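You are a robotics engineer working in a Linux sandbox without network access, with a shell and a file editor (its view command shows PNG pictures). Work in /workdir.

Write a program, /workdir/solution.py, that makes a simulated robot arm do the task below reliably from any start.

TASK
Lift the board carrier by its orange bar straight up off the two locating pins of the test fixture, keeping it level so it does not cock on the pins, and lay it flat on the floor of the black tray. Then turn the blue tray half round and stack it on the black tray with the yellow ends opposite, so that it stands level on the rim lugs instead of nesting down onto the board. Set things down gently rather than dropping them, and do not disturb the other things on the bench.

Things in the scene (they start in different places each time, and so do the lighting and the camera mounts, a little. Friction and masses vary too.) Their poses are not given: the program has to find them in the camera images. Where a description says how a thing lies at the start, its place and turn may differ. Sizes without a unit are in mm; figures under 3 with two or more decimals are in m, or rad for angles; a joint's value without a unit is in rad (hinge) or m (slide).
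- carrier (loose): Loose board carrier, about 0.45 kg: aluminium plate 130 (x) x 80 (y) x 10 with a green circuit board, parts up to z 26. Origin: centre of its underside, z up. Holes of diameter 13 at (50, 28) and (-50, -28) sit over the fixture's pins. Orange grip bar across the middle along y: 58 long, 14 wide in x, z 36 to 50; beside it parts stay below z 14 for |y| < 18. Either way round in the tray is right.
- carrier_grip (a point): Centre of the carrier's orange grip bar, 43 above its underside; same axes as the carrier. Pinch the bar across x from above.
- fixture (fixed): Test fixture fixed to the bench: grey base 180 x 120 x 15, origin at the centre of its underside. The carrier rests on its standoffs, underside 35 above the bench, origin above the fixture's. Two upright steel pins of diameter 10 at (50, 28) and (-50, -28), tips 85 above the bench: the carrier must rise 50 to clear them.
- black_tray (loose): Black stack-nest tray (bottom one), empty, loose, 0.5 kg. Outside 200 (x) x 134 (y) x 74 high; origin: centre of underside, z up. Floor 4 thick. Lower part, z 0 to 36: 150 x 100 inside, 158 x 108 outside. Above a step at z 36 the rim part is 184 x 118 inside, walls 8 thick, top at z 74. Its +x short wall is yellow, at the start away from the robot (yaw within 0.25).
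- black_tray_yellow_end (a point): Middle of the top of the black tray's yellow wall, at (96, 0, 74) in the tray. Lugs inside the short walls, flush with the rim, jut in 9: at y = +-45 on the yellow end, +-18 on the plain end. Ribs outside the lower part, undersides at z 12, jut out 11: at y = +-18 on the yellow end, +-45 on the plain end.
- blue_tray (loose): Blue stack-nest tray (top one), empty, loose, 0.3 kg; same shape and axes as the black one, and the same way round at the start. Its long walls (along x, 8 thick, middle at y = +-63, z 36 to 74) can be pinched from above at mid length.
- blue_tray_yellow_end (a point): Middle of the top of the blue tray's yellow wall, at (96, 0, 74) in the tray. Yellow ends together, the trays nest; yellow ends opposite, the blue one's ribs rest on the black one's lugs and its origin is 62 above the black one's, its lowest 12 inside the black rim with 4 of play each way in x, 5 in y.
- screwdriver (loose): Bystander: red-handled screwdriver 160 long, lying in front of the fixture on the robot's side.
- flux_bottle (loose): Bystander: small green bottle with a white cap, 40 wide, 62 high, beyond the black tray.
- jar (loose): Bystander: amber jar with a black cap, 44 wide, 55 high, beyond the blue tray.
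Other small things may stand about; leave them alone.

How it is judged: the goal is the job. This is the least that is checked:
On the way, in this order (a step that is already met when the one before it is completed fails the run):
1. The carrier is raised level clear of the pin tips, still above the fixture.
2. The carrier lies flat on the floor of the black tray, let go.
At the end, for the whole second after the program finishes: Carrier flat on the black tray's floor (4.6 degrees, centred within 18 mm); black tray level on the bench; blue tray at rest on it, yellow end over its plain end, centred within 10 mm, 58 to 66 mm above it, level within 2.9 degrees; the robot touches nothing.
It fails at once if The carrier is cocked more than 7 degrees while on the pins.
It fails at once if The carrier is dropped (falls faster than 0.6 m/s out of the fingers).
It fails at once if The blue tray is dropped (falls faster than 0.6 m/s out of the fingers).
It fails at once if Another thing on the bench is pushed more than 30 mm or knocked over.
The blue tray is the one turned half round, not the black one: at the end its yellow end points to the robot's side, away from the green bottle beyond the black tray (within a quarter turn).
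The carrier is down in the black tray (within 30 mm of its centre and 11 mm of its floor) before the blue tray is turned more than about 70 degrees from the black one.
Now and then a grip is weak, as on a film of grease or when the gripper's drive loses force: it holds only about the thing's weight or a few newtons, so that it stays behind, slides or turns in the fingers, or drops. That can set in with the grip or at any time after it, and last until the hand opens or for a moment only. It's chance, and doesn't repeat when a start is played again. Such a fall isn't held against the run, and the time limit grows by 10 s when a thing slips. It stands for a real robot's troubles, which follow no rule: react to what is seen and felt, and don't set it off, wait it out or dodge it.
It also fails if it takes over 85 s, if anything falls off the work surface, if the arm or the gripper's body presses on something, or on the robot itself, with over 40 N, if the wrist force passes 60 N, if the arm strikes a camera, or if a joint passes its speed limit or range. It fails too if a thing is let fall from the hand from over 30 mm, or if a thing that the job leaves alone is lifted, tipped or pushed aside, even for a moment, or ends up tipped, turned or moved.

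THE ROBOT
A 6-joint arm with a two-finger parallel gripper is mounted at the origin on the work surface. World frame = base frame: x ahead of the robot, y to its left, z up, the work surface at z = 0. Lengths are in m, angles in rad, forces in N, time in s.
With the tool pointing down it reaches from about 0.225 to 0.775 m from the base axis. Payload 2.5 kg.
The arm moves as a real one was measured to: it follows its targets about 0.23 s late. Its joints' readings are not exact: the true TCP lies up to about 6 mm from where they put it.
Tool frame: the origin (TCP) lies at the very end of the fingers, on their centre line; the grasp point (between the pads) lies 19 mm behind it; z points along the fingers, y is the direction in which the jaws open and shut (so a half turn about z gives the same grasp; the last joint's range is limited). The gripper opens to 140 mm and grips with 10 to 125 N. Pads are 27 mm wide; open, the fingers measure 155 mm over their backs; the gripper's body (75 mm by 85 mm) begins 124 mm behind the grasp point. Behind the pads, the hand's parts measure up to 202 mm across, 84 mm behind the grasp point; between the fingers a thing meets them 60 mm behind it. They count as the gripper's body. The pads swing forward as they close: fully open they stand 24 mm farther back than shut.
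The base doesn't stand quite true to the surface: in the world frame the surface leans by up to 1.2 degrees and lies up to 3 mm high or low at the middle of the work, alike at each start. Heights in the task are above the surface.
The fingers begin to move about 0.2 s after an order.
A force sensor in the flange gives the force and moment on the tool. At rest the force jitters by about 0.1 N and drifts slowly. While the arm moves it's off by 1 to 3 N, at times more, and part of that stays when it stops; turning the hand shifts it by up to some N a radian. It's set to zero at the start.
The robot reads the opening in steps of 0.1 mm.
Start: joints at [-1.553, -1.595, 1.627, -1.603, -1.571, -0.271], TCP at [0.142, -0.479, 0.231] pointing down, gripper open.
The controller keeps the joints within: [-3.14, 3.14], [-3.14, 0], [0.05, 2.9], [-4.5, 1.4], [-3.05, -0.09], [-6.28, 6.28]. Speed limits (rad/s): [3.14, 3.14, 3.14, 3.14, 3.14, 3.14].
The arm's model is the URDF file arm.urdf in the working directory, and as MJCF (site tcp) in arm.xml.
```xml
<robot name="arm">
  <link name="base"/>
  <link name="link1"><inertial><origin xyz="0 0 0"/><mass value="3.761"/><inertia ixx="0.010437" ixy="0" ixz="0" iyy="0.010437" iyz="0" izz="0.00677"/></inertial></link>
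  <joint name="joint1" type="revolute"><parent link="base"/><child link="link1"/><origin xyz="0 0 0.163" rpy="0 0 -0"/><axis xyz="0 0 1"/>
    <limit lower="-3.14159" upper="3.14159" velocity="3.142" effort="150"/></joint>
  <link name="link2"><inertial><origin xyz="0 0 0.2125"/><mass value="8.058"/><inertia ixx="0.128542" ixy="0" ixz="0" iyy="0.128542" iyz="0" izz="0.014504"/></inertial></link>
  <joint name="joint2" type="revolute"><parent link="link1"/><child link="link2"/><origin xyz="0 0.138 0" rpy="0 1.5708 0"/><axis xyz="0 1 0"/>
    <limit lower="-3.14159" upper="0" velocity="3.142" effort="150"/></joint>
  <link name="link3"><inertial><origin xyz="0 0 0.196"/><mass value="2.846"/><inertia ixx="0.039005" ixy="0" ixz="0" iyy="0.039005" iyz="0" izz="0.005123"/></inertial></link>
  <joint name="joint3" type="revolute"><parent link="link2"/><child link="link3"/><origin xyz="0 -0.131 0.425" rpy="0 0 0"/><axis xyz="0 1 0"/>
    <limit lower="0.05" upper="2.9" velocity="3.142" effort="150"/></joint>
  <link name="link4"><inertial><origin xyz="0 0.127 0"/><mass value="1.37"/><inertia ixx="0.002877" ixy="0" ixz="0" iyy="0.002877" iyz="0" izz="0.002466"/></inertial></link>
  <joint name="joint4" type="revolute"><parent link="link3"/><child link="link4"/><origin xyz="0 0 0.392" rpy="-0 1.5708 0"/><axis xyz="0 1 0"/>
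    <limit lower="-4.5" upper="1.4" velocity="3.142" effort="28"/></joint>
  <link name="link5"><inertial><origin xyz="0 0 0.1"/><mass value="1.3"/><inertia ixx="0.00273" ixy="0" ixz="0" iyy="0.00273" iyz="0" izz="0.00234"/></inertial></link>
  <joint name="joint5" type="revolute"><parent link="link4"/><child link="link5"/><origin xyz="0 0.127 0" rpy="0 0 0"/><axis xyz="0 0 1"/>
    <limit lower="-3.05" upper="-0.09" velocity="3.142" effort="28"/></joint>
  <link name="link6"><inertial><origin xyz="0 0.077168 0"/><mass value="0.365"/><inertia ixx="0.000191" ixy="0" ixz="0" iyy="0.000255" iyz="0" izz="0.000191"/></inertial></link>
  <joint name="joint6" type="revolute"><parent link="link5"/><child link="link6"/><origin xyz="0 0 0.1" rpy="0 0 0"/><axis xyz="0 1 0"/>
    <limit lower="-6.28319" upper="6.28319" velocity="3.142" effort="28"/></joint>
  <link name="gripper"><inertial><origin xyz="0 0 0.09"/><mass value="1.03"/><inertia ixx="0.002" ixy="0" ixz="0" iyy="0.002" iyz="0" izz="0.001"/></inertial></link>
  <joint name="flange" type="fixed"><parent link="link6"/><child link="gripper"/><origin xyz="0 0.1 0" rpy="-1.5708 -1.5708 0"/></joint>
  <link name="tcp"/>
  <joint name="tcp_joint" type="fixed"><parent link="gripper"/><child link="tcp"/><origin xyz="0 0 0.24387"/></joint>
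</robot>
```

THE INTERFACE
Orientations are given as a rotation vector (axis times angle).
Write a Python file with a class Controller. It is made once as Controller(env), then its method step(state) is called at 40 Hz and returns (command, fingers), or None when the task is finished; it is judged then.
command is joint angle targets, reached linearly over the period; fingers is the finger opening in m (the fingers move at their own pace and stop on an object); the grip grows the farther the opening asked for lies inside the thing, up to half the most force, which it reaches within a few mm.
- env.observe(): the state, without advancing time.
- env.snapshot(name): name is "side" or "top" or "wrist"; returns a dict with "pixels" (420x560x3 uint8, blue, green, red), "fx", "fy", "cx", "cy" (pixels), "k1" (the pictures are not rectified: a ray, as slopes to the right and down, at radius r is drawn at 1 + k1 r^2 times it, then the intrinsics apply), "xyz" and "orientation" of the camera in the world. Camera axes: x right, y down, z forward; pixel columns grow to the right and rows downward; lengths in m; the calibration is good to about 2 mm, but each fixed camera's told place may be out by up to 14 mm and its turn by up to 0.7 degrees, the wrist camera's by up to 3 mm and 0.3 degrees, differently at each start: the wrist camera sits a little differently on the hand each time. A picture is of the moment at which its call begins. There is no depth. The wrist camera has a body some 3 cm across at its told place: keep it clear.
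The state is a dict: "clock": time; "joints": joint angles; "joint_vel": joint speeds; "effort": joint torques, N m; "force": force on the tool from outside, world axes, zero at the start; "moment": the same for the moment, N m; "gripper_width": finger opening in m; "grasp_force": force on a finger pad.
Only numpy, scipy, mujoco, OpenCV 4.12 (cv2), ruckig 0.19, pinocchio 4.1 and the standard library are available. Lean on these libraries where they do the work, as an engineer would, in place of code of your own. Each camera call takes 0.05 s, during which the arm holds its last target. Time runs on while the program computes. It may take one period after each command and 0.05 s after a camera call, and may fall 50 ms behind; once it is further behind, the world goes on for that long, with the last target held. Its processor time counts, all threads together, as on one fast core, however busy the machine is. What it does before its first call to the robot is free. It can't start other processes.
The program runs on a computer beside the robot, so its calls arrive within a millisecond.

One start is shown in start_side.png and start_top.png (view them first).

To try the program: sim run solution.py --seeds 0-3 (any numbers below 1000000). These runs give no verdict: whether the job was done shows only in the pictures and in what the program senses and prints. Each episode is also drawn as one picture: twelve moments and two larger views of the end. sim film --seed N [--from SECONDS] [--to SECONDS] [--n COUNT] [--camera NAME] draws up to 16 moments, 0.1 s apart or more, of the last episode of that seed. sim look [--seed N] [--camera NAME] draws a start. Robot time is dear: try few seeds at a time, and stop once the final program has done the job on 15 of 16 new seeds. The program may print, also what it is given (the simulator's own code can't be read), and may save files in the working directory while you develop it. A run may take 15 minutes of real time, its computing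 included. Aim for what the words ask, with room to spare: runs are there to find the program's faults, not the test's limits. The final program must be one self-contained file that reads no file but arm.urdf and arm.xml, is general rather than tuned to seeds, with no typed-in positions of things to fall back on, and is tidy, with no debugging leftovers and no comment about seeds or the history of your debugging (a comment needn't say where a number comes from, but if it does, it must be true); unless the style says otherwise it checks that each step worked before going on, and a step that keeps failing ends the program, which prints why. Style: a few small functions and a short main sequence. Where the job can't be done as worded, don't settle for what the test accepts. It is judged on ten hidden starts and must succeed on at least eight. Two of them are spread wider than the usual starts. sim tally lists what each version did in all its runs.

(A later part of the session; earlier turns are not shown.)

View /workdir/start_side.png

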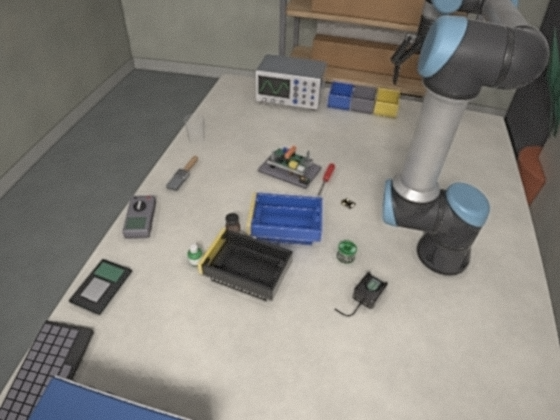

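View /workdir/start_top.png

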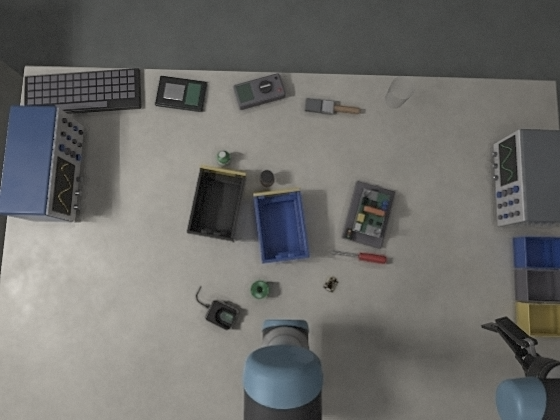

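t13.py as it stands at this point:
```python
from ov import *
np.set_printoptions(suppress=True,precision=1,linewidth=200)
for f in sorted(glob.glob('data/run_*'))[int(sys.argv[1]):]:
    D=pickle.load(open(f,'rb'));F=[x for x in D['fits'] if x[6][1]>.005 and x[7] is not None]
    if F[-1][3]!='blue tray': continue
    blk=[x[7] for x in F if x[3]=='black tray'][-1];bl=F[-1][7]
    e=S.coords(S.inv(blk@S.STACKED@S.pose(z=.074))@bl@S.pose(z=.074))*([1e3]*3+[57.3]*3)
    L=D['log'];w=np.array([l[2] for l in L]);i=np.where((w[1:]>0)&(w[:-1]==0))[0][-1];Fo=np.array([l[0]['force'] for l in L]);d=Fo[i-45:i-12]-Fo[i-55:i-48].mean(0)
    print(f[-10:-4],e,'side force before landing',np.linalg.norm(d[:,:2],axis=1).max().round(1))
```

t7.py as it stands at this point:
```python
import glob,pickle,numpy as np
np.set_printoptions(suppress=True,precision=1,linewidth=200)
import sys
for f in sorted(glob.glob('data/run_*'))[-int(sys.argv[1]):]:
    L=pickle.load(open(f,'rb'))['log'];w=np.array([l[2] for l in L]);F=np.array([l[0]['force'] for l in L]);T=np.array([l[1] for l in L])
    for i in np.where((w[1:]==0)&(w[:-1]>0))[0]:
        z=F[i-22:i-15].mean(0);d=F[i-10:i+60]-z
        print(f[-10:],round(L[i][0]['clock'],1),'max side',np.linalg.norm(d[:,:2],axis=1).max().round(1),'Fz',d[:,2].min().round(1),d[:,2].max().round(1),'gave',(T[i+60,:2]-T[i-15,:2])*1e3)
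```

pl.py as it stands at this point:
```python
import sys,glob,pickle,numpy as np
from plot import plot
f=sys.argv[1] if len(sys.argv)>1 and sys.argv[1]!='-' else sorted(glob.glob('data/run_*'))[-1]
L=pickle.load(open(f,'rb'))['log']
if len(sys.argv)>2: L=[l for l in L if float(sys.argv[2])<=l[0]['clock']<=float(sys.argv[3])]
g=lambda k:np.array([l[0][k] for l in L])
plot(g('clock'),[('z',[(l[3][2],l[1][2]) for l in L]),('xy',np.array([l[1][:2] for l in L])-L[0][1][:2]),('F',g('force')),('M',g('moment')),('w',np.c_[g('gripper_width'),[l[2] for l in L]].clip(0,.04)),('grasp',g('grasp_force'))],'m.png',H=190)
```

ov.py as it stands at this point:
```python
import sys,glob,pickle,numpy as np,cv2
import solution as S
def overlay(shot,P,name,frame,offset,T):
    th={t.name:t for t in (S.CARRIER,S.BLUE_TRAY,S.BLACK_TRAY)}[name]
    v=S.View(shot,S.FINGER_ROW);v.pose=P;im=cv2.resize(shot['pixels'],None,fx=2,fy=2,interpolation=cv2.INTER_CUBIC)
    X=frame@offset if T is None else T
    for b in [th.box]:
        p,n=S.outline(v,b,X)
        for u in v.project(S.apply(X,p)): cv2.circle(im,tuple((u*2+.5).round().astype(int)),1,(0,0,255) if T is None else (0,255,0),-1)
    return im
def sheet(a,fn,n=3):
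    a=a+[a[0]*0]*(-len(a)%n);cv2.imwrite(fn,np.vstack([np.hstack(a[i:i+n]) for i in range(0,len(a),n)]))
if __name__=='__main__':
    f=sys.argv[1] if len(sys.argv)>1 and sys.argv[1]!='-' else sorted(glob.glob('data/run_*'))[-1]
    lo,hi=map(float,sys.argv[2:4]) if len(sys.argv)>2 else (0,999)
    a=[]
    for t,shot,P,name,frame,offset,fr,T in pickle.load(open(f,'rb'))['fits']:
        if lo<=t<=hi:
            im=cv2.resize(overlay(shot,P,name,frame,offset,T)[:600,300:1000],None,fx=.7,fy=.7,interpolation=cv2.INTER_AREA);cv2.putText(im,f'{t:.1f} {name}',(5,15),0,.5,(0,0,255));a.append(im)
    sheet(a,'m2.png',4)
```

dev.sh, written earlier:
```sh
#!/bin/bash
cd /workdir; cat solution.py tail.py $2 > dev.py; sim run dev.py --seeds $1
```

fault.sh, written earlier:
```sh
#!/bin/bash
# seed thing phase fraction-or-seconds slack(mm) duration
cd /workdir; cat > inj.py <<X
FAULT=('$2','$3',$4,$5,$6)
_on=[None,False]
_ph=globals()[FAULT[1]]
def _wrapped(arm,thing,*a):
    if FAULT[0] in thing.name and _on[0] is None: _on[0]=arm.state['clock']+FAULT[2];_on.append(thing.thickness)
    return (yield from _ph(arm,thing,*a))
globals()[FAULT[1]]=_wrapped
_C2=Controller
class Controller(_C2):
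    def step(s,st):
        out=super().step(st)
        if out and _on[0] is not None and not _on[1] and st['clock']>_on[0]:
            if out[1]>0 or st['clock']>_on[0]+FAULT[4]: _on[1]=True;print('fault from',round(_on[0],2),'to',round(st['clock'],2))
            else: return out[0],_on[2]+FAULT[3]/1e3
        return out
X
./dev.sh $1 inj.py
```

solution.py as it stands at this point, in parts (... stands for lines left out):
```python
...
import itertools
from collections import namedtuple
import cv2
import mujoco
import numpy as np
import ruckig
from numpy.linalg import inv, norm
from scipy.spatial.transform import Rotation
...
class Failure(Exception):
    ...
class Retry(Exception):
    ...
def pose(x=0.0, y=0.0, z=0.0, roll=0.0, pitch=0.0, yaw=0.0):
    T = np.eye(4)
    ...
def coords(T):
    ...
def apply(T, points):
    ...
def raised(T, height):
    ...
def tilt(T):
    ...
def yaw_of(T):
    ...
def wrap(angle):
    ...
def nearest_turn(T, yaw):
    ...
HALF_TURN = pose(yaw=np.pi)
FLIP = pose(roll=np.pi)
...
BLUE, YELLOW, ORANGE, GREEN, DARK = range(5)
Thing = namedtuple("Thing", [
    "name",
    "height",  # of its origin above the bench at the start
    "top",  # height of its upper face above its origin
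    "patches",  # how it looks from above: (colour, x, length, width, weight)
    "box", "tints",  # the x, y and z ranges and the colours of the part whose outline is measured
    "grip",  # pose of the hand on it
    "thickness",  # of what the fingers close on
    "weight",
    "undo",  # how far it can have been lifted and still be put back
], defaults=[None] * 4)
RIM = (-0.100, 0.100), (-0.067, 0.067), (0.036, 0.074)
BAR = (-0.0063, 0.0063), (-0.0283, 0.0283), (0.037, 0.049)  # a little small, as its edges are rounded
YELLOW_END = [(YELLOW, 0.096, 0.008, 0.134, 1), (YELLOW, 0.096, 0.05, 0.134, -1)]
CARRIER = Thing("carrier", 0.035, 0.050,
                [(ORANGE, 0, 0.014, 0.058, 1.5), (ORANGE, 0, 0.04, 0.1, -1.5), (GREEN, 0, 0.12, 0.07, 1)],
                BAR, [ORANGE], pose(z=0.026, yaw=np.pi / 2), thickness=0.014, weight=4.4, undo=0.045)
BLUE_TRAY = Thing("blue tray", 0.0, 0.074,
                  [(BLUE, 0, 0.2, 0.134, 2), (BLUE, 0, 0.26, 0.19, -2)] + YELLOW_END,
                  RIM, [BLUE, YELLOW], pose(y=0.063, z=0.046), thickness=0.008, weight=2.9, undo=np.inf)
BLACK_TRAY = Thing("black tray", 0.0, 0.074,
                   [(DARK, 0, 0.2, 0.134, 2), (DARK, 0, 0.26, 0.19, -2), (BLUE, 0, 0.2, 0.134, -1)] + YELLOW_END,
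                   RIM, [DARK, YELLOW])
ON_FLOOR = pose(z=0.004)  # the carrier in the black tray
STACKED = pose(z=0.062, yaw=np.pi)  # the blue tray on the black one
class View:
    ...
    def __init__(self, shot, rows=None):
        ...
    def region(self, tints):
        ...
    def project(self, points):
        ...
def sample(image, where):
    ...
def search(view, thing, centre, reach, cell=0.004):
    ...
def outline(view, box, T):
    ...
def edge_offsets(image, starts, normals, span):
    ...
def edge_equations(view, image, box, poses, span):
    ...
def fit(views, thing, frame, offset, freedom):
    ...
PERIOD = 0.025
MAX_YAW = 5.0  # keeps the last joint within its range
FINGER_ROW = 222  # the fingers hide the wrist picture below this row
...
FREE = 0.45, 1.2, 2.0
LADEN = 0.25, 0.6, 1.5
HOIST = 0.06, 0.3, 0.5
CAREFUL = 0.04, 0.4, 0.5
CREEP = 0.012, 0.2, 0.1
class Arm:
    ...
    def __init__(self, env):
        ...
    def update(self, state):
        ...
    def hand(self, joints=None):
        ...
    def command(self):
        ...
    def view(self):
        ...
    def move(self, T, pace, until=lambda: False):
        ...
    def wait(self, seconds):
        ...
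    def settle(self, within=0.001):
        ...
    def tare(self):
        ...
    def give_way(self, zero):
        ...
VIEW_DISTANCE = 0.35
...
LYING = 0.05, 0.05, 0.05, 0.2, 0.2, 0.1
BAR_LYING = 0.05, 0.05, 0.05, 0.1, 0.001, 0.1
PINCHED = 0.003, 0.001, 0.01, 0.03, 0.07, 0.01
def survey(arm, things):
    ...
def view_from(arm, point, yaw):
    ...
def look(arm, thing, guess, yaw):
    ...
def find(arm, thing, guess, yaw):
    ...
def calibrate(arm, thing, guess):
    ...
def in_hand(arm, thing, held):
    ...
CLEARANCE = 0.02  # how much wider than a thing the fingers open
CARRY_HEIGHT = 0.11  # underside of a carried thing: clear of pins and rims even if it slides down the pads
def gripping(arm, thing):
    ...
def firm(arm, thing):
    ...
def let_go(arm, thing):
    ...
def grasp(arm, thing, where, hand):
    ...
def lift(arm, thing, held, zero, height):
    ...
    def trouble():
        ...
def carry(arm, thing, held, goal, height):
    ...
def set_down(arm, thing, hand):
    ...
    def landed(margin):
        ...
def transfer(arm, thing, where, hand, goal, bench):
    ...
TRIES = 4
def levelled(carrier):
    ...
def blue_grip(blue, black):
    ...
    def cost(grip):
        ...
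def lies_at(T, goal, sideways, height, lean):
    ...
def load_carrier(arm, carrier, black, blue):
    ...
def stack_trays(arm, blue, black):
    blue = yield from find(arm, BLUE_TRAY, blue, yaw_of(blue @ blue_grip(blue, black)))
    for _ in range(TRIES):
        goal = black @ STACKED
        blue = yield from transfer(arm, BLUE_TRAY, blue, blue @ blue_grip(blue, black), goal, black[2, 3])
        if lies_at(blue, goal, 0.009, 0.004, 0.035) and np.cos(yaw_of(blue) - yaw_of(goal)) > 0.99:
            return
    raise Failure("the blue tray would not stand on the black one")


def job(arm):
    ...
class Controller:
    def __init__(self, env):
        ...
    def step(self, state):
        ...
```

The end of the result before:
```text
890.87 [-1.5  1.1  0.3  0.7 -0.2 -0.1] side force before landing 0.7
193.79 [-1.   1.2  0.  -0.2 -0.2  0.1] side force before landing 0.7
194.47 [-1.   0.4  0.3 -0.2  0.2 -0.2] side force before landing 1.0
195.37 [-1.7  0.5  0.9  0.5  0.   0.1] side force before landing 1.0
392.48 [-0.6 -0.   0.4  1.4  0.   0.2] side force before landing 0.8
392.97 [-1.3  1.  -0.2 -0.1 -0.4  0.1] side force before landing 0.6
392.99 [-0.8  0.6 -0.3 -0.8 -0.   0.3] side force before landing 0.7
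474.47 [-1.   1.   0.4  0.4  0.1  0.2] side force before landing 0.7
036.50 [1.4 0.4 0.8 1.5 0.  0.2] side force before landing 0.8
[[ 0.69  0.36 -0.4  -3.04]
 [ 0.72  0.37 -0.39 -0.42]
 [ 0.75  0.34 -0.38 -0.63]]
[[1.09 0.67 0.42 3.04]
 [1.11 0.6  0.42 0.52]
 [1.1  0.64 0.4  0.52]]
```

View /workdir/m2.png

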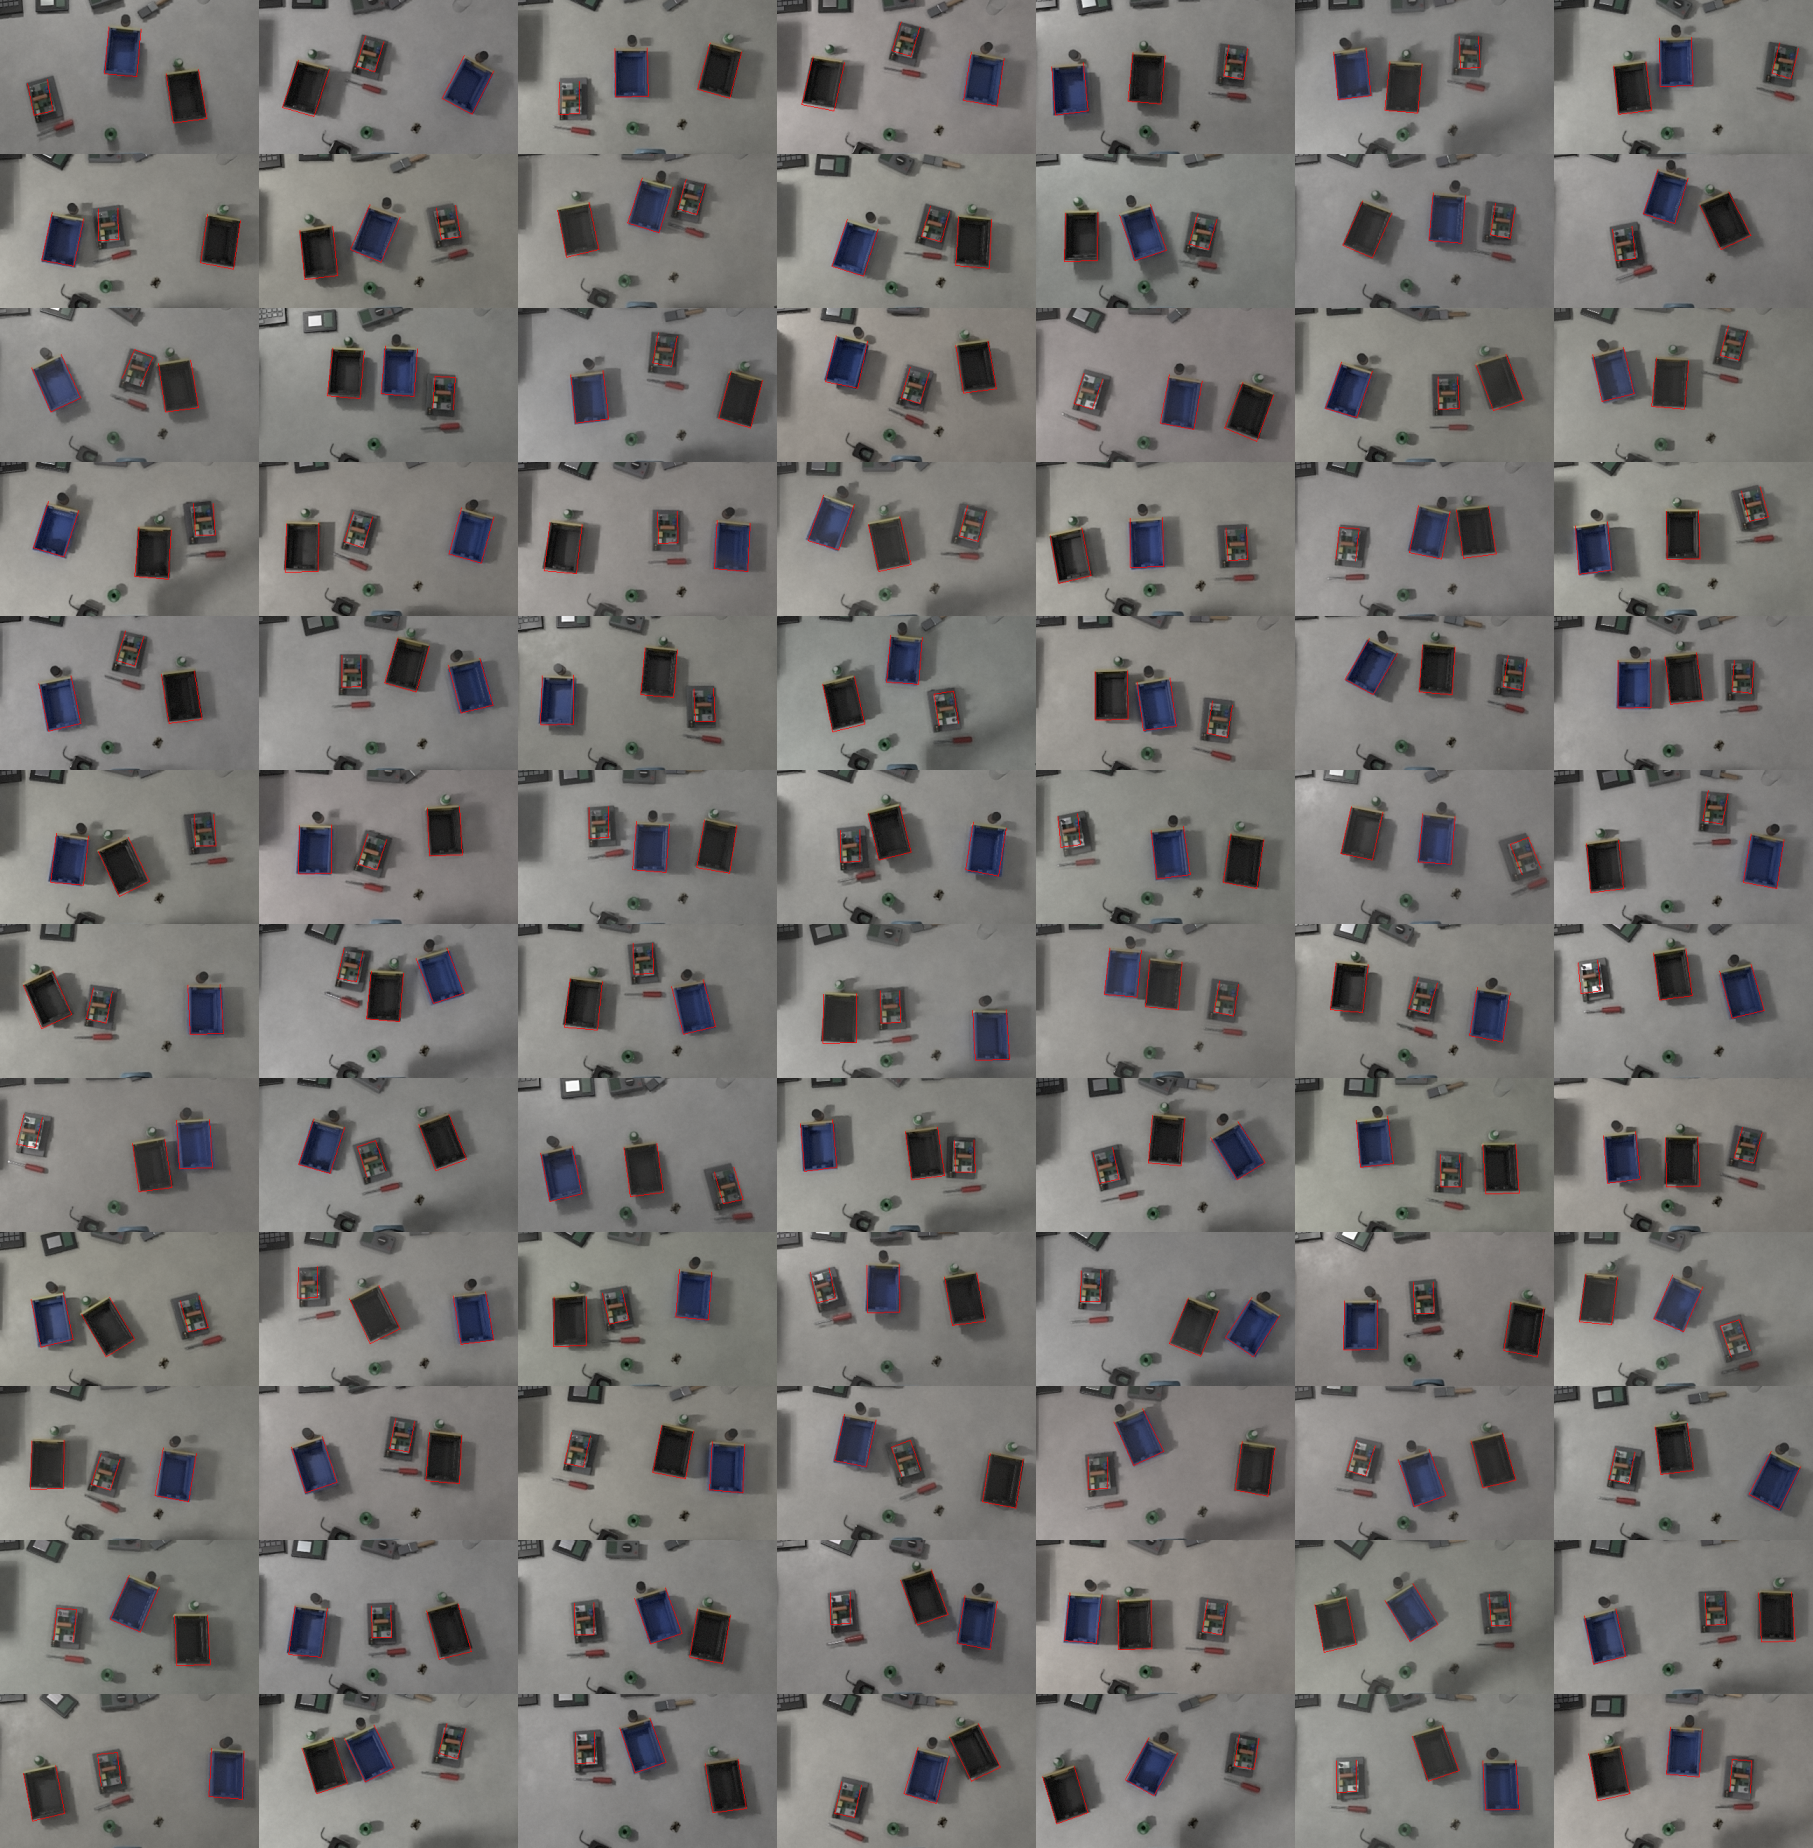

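```bash
cd /workdir; sed -i 's/goal, 0.009, 0.004, 0.035)/goal, 0.009, 0.0035, 0.05)/' solution.py; for s in 122 125 119 154; do ./dev.sh $s | grep -v -e drawn -e '^1 run'; done; python3 t13.py -4; python3 t7.py 4
```

```text
seed 122: ran (45.78 s, 1.38 s of it while the program computed)
  peaks (forces smoothed over 0.04 s; joint_speed as a share of its limit): {'wrist_N': 8.35, 'joint_speed': 0.74}
  printed:
      3.1 seen black tray [551.3    8.29  -8.7   -1.05   0.93  -8.11] 0.95 sc 0.79
      5.7 seen black tray [553.37  10.58  -8.31   0.53   1.01  -8.32] 0.98 sc 1.04
      8.7 seen carrier [ 483.04 -247.94   26.84   -0.1     0.     -9.84] 1.0 sc 1.23
     19.9 touch 2.6
     23.5 seen carrier [554.05  10.9   -2.85  -0.44  -0.   172.09] 1.0 sc 1.26
     26.8 seen black tray [552.5   10.56  -8.46   1.02   1.09  -8.21] 0.97 sc 0.87
     29.4 seen blue tray [602.6  179.69  -9.69  -0.59   1.57  -6.15] 1.0 sc 1.1
     41.9 touch -0.3
     44.3 seen blue tray [554.74   7.39  54.05  -0.3   -0.49 171.62] 0.99 sc 1.24
    data/run_1799219365.54.pkl
seed 125: ran (44.98 s, 1.23 s of it while the program computed)
  peaks (forces smoothed over 0.04 s; joint_speed as a share of its limit): {'wrist_N': 16.25, 'joint_speed': 0.71}
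  printed:
      2.7 seen black tray [433.97 -86.63  -5.69   0.34   1.03   8.32] 1.0 sc 1.06
      5.3 seen black tray [435.3  -85.28  -5.25   0.22   1.14   8.37] 1.0 sc 1.14
      8.8 seen carrier [587.19 413.37  33.48   0.36   0.   -10.71] 1.0 sc 1.26
     21.0 touch 2.7
     24.6 seen carrier [ 436.36  -87.63    0.18    0.34    0.   -172.34] 0.8 sc 1.24
     26.3 seen black tray [434.71 -86.88  -5.23  -0.51   1.19   8.36] 1.0 sc 1.02
     28.9 seen blue tray [ 512.07 -265.42   -7.65    0.3     2.6     2.37] 1.0 sc 1.35
     41.1 touch 2.5
     43.5 seen blue tray [ 436.22  -87.54   56.3     0.09   -1.16 -171.48] 1.0 sc 1.29
    data/run_1799219411.44.pkl
seed 119: ran (56.46 s, 1.31 s of it while the program computed)
  peaks (forces smoothed over 0.04 s; joint_speed as a share of its limit): {'wrist_N': 9.86, 'joint_speed': 0.68}
  printed:
      3.1 seen black tray [505.87  25.58  -4.87   0.64   1.17  -3.54] 1.0 sc 1.0
      5.7 seen black tray [514.93  28.13  -4.36   1.31   0.69  -3.5 ] 1.0 sc 0.96
      8.6 seen carrier [635.56 166.15  30.84  -0.82  -0.   168.31] 1.0 sc 1.24
     19.4 touch 2.1
     23.1 seen carrier [511.7   26.55   0.62   0.42   0.    -3.35] 1.0 sc 1.3
     24.9 seen black tray [510.71  27.23  -4.69   1.31   0.79  -3.54] 1.0 sc 0.92
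     27.7 seen blue tray [ 585.34 -196.59   -7.89    1.73    0.79   16.24] 0.99 sc 1.34
     38.0 touch 4.9
    blue tray: it slipped or stuck while being lifted
     40.4 seen blue tray [ 585.38 -197.29   -8.24    1.77    1.06   16.15] 0.97 sc 1.33
     52.5 touch 1.4
     55.0 seen blue tray [512.77  25.06  57.65  -1.22  -0.34 176.28] 0.99 sc 1.31
    data/run_1799219451.99.pkl
    WEAK 34.2 34.3 4
seed 154: ran (45.91 s, 1.28 s of it while the program computed)
  peaks (forces smoothed over 0.04 s; joint_speed as a share of its limit): {'wrist_N': 12.06, 'joint_speed': 0.71}
  printed:
      3.4 seen black tray [527.86 246.07  -3.66   0.41   0.56  18.45] 1.0 sc 0.79
      6.1 seen black tray [528.12 243.55  -3.94   0.76   0.39  18.3 ] 1.0 sc 1.17
      9.2 seen carrier [ 629.05 -279.34   25.61   -0.6     0.    -10.14] 1.0 sc 1.25
     21.7 touch 1.4
     25.3 seen carrier [ 529.13  245.01    1.76   -0.04   -0.   -161.53] 0.97 sc 1.3
     27.1 seen black tray [528.11 245.13  -3.92   0.83   0.3   18.27] 1.0 sc 1.06
     29.7 seen blue tray [574.5   63.13  -5.08   0.29   1.19  26.56] 0.99 sc 1.28
     42.0 touch 0.7
     44.4 seen blue tray [ 529.57  242.52   58.16   -0.08   -0.59 -161.62] 1.0 sc 1.38
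    data/run_1799219512.56.pkl
365.54 [-0.7  0.8  0.6  0.7  0.6 -0.2] side force before landing 0.8
411.44 [-0.1  1.9 -0.5 -0.4  0.   0.2] side force before landing 0.9
451.99 [-0.7  0.5  0.4  0.1  0.5 -0.2] side force before landing 0.8
512.56 [-0.6  1.1  0.1  0.7 -0.3  0.1] side force before landing 0.6
365.54.pkl 12.4 max side 1.2 Fz -5.1 4.6 gave [0. 0.]
365.54.pkl 33.1 max side 1.2 Fz -5.2 3.1 gave [0. 0.]
411.44.pkl 12.6 max side 1.6 Fz -4.8 3.3 gave [0. 0.]
411.44.pkl 32.6 max side 1.1 Fz -4.7 4.6 gave [0. 0.]
451.99.pkl 12.3 max side 1.6 Fz -6.6 4.6 gave [0. 0.]
451.99.pkl 31.4 max side 1.3 Fz -3.2 4.5 gave [0. 0.]
451.99.pkl 44.1 max side 1.2 Fz -3.5 4.5 gave [0. 0.]
512.56.pkl 13.0 max side 1.3 Fz -5.0 3.9 gave [0. 0.]
512.56.pkl 33.4 max side 1.4 Fz -5.2 4.3 gave [0. 0.]
```

```bash
cd /workdir; python3 pl.py data/run_1799219451.99.pkl 30 40; sim film --seed 119 --from 33.5 --to 39.5 --n 12 --camera side
```

View /workdir/m.png

```text
picture: /workdir/pics/part_0_119.png
```

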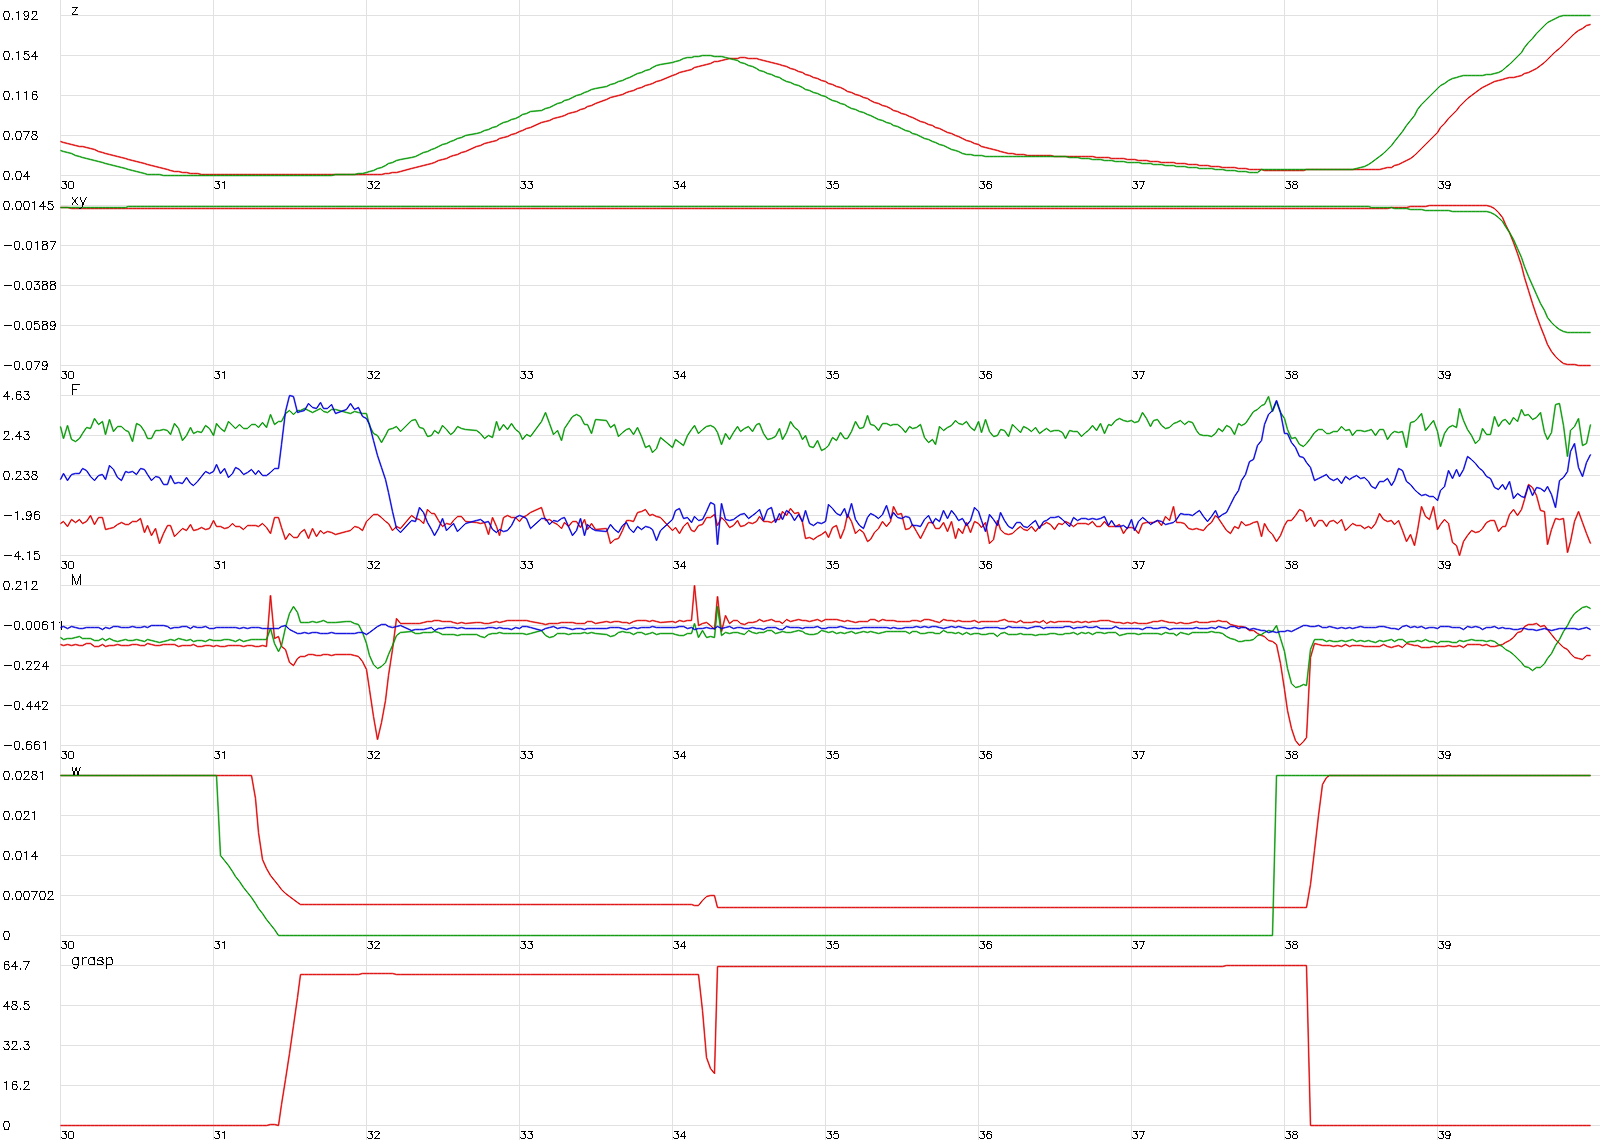

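```bash
cd /workdir; F='grep -v -e drawn -e ^1.run -e black.tray.\['; ./fault.sh 5 blue carry 1.8 1 0.4 | $F; python3 ov.py - 40 50; cp m2.png ma.png; ./fault.sh 5 carrier carry 1.35 1 0.4 | $F; python3 ov.py - 15 28; cp m2.png mb.png;  ./fault.sh 4 carrier carry 0.2 1 0.4 | $F; python3 ov.py - 15 28; cp m2.png mc.png; ./fault.sh 4 blue carry 1.0 0.3 0.075 | $F; python3 -c "
import cv2,numpy as np
cv2.imwrite('m2.png',np.vstack([cv2.imread(f'm{k}.png')[:420] for k in 'abc']))"
```

View /workdir/m2.png

```text
seed 5: ran (70.08 s, 1.68 s of it while the program computed)
  peaks (forces smoothed over 0.04 s; joint_speed as a share of its limit): {'wrist_N': 11.06, 'joint_speed': 0.78}
  printed:
      8.7 seen carrier [ 548.77 -298.12   23.11    0.01   -0.    172.87] 0.9 sc 1.28
     20.6 touch -0.4
     24.2 seen carrier [490.39  66.07  -2.11   0.74   0.    -2.7 ] 0.96 sc 1.36
     28.5 seen blue tray [443.29 379.38  -3.41  -0.3    0.45   4.05] 0.98 sc 1.29
    fault from 36.84 to 37.24
    blue tray: it fell out of the fingers
     38.5 seen blue tray None 0.59 sc 0.73
     39.2 seen blue tray None 0.63 sc 0.77
     39.8 seen blue tray [464.17  84.96  74.64 -21.71  34.05 -22.88] 0.71 sc 0.78
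    blue tray: the fingers got no firm grip
     47.5 seen blue tray None 0.56 sc 0.75
     48.3 seen blue tray [450.92  60.6  120.09 -53.42  -1.58 -21.04] 0.76 sc 0.75
    blue tray: the fingers got no firm grip
     56.1 seen blue tray [427.12 119.48  68.    -0.31  -0.96 158.61] 0.99 sc 0.9
     66.1 touch -1.6
     68.6 seen blue tray [488.59  65.68  55.93  -1.42  -1.23 176.59] 1.0 sc 1.29
    data/run_1799219583.81.pkl
    WEAK 37.1 52.5 18
seed 5: ran (21.03 s, 1.36 s of it while the program computed)
  peaks (forces smoothed over 0.04 s; joint_speed as a share of its limit): {'wrist_N': 4.86, 'joint_speed': 0.77}
  printed:
      8.8 seen carrier [ 548.77 -298.18   23.22    0.07   -0.    172.85] 0.9 sc 1.28
    fault from 15.93 to 16.33
    carrier: it fell out of the fingers
    search failed carrier
    search failed carrier
    Stopped: the top camera does not see the carrier
    data/run_1799219660.43.pkl
    WEAK 16.2 16.4 10
seed 4: ran (61.92 s, 1.27 s of it while the program computed)
  peaks (forces smoothed over 0.04 s; joint_speed as a share of its limit): {'wrist_N': 11.51, 'joint_speed': 0.76}
  printed:
      9.3 seen carrier [664.62   9.07  26.42  -0.93  -0.   166.53] 1.0 sc 1.18
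    fault from 15.21 to 15.63
    carrier: it fell out of the fingers
     17.9 seen carrier [644.47  33.6   25.88  -0.2    0.    -9.61] 1.0 sc 1.21
    carrier: the fingers got no firm grip
     25.6 seen carrier [644.93  34.35  26.95  -1.07   0.   171.22] 1.0 sc 1.19
     37.1 touch 2.3
     40.7 seen carrier [483.16 354.93   1.04  -0.33   0.   172.85] 0.91 sc 1.19
     45.2 seen blue tray [ 501.04 -312.04  -11.25    0.97    0.89  -10.05] 0.99 sc 1.27
     58.0 touch 0.3
     60.4 seen blue tray [482.93 354.58  56.6   -0.49  -0.92 172.65] 0.91 sc 1.29
    data/run_1799219685.78.pkl
    WEAK 15.5 22.0 13
seed 4: ran (45.84 s, 1.39 s of it while the program computed)
  peaks (forces smoothed over 0.04 s; joint_speed as a share of its limit): {'wrist_N': 10.39, 'joint_speed': 0.76}
  printed:
      9.4 seen carrier [664.67   9.23  26.29  -0.98  -0.   166.48] 0.99 sc 1.18
     21.0 touch 2.3
     24.7 seen carrier [483.09 355.15   1.1    0.91  -0.    -6.6 ] 0.87 sc 1.2
     29.2 seen blue tray [ 501.05 -312.    -11.26    1.01    0.88  -10.04] 0.99 sc 1.27
    fault from 36.92 to 37.02
     41.9 touch 0.9
     44.4 seen blue tray [482.99 354.19  56.47  -0.37  -0.82 172.65] 0.94 sc 1.28
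    data/run_1799219747.31.pkl
    WEAK 37.2 37.2 3
Traceback (most recent call last):
  File "/workdir/ov.py", line 20, in <module>
    sheet(a,'m2.png',4)
    ~~~~~^^^^^^^^^^^^^^
  File "/workdir/ov.py", line 12, in sheet
    a=a+[a[0]*0]*(-len(a)%n);cv2.imwrite(fn,np.vstack([np.hstack(a[i:i+n]) for i in range(0,len(a),n)]))
         ~^^^
IndexError: list index out of range
```

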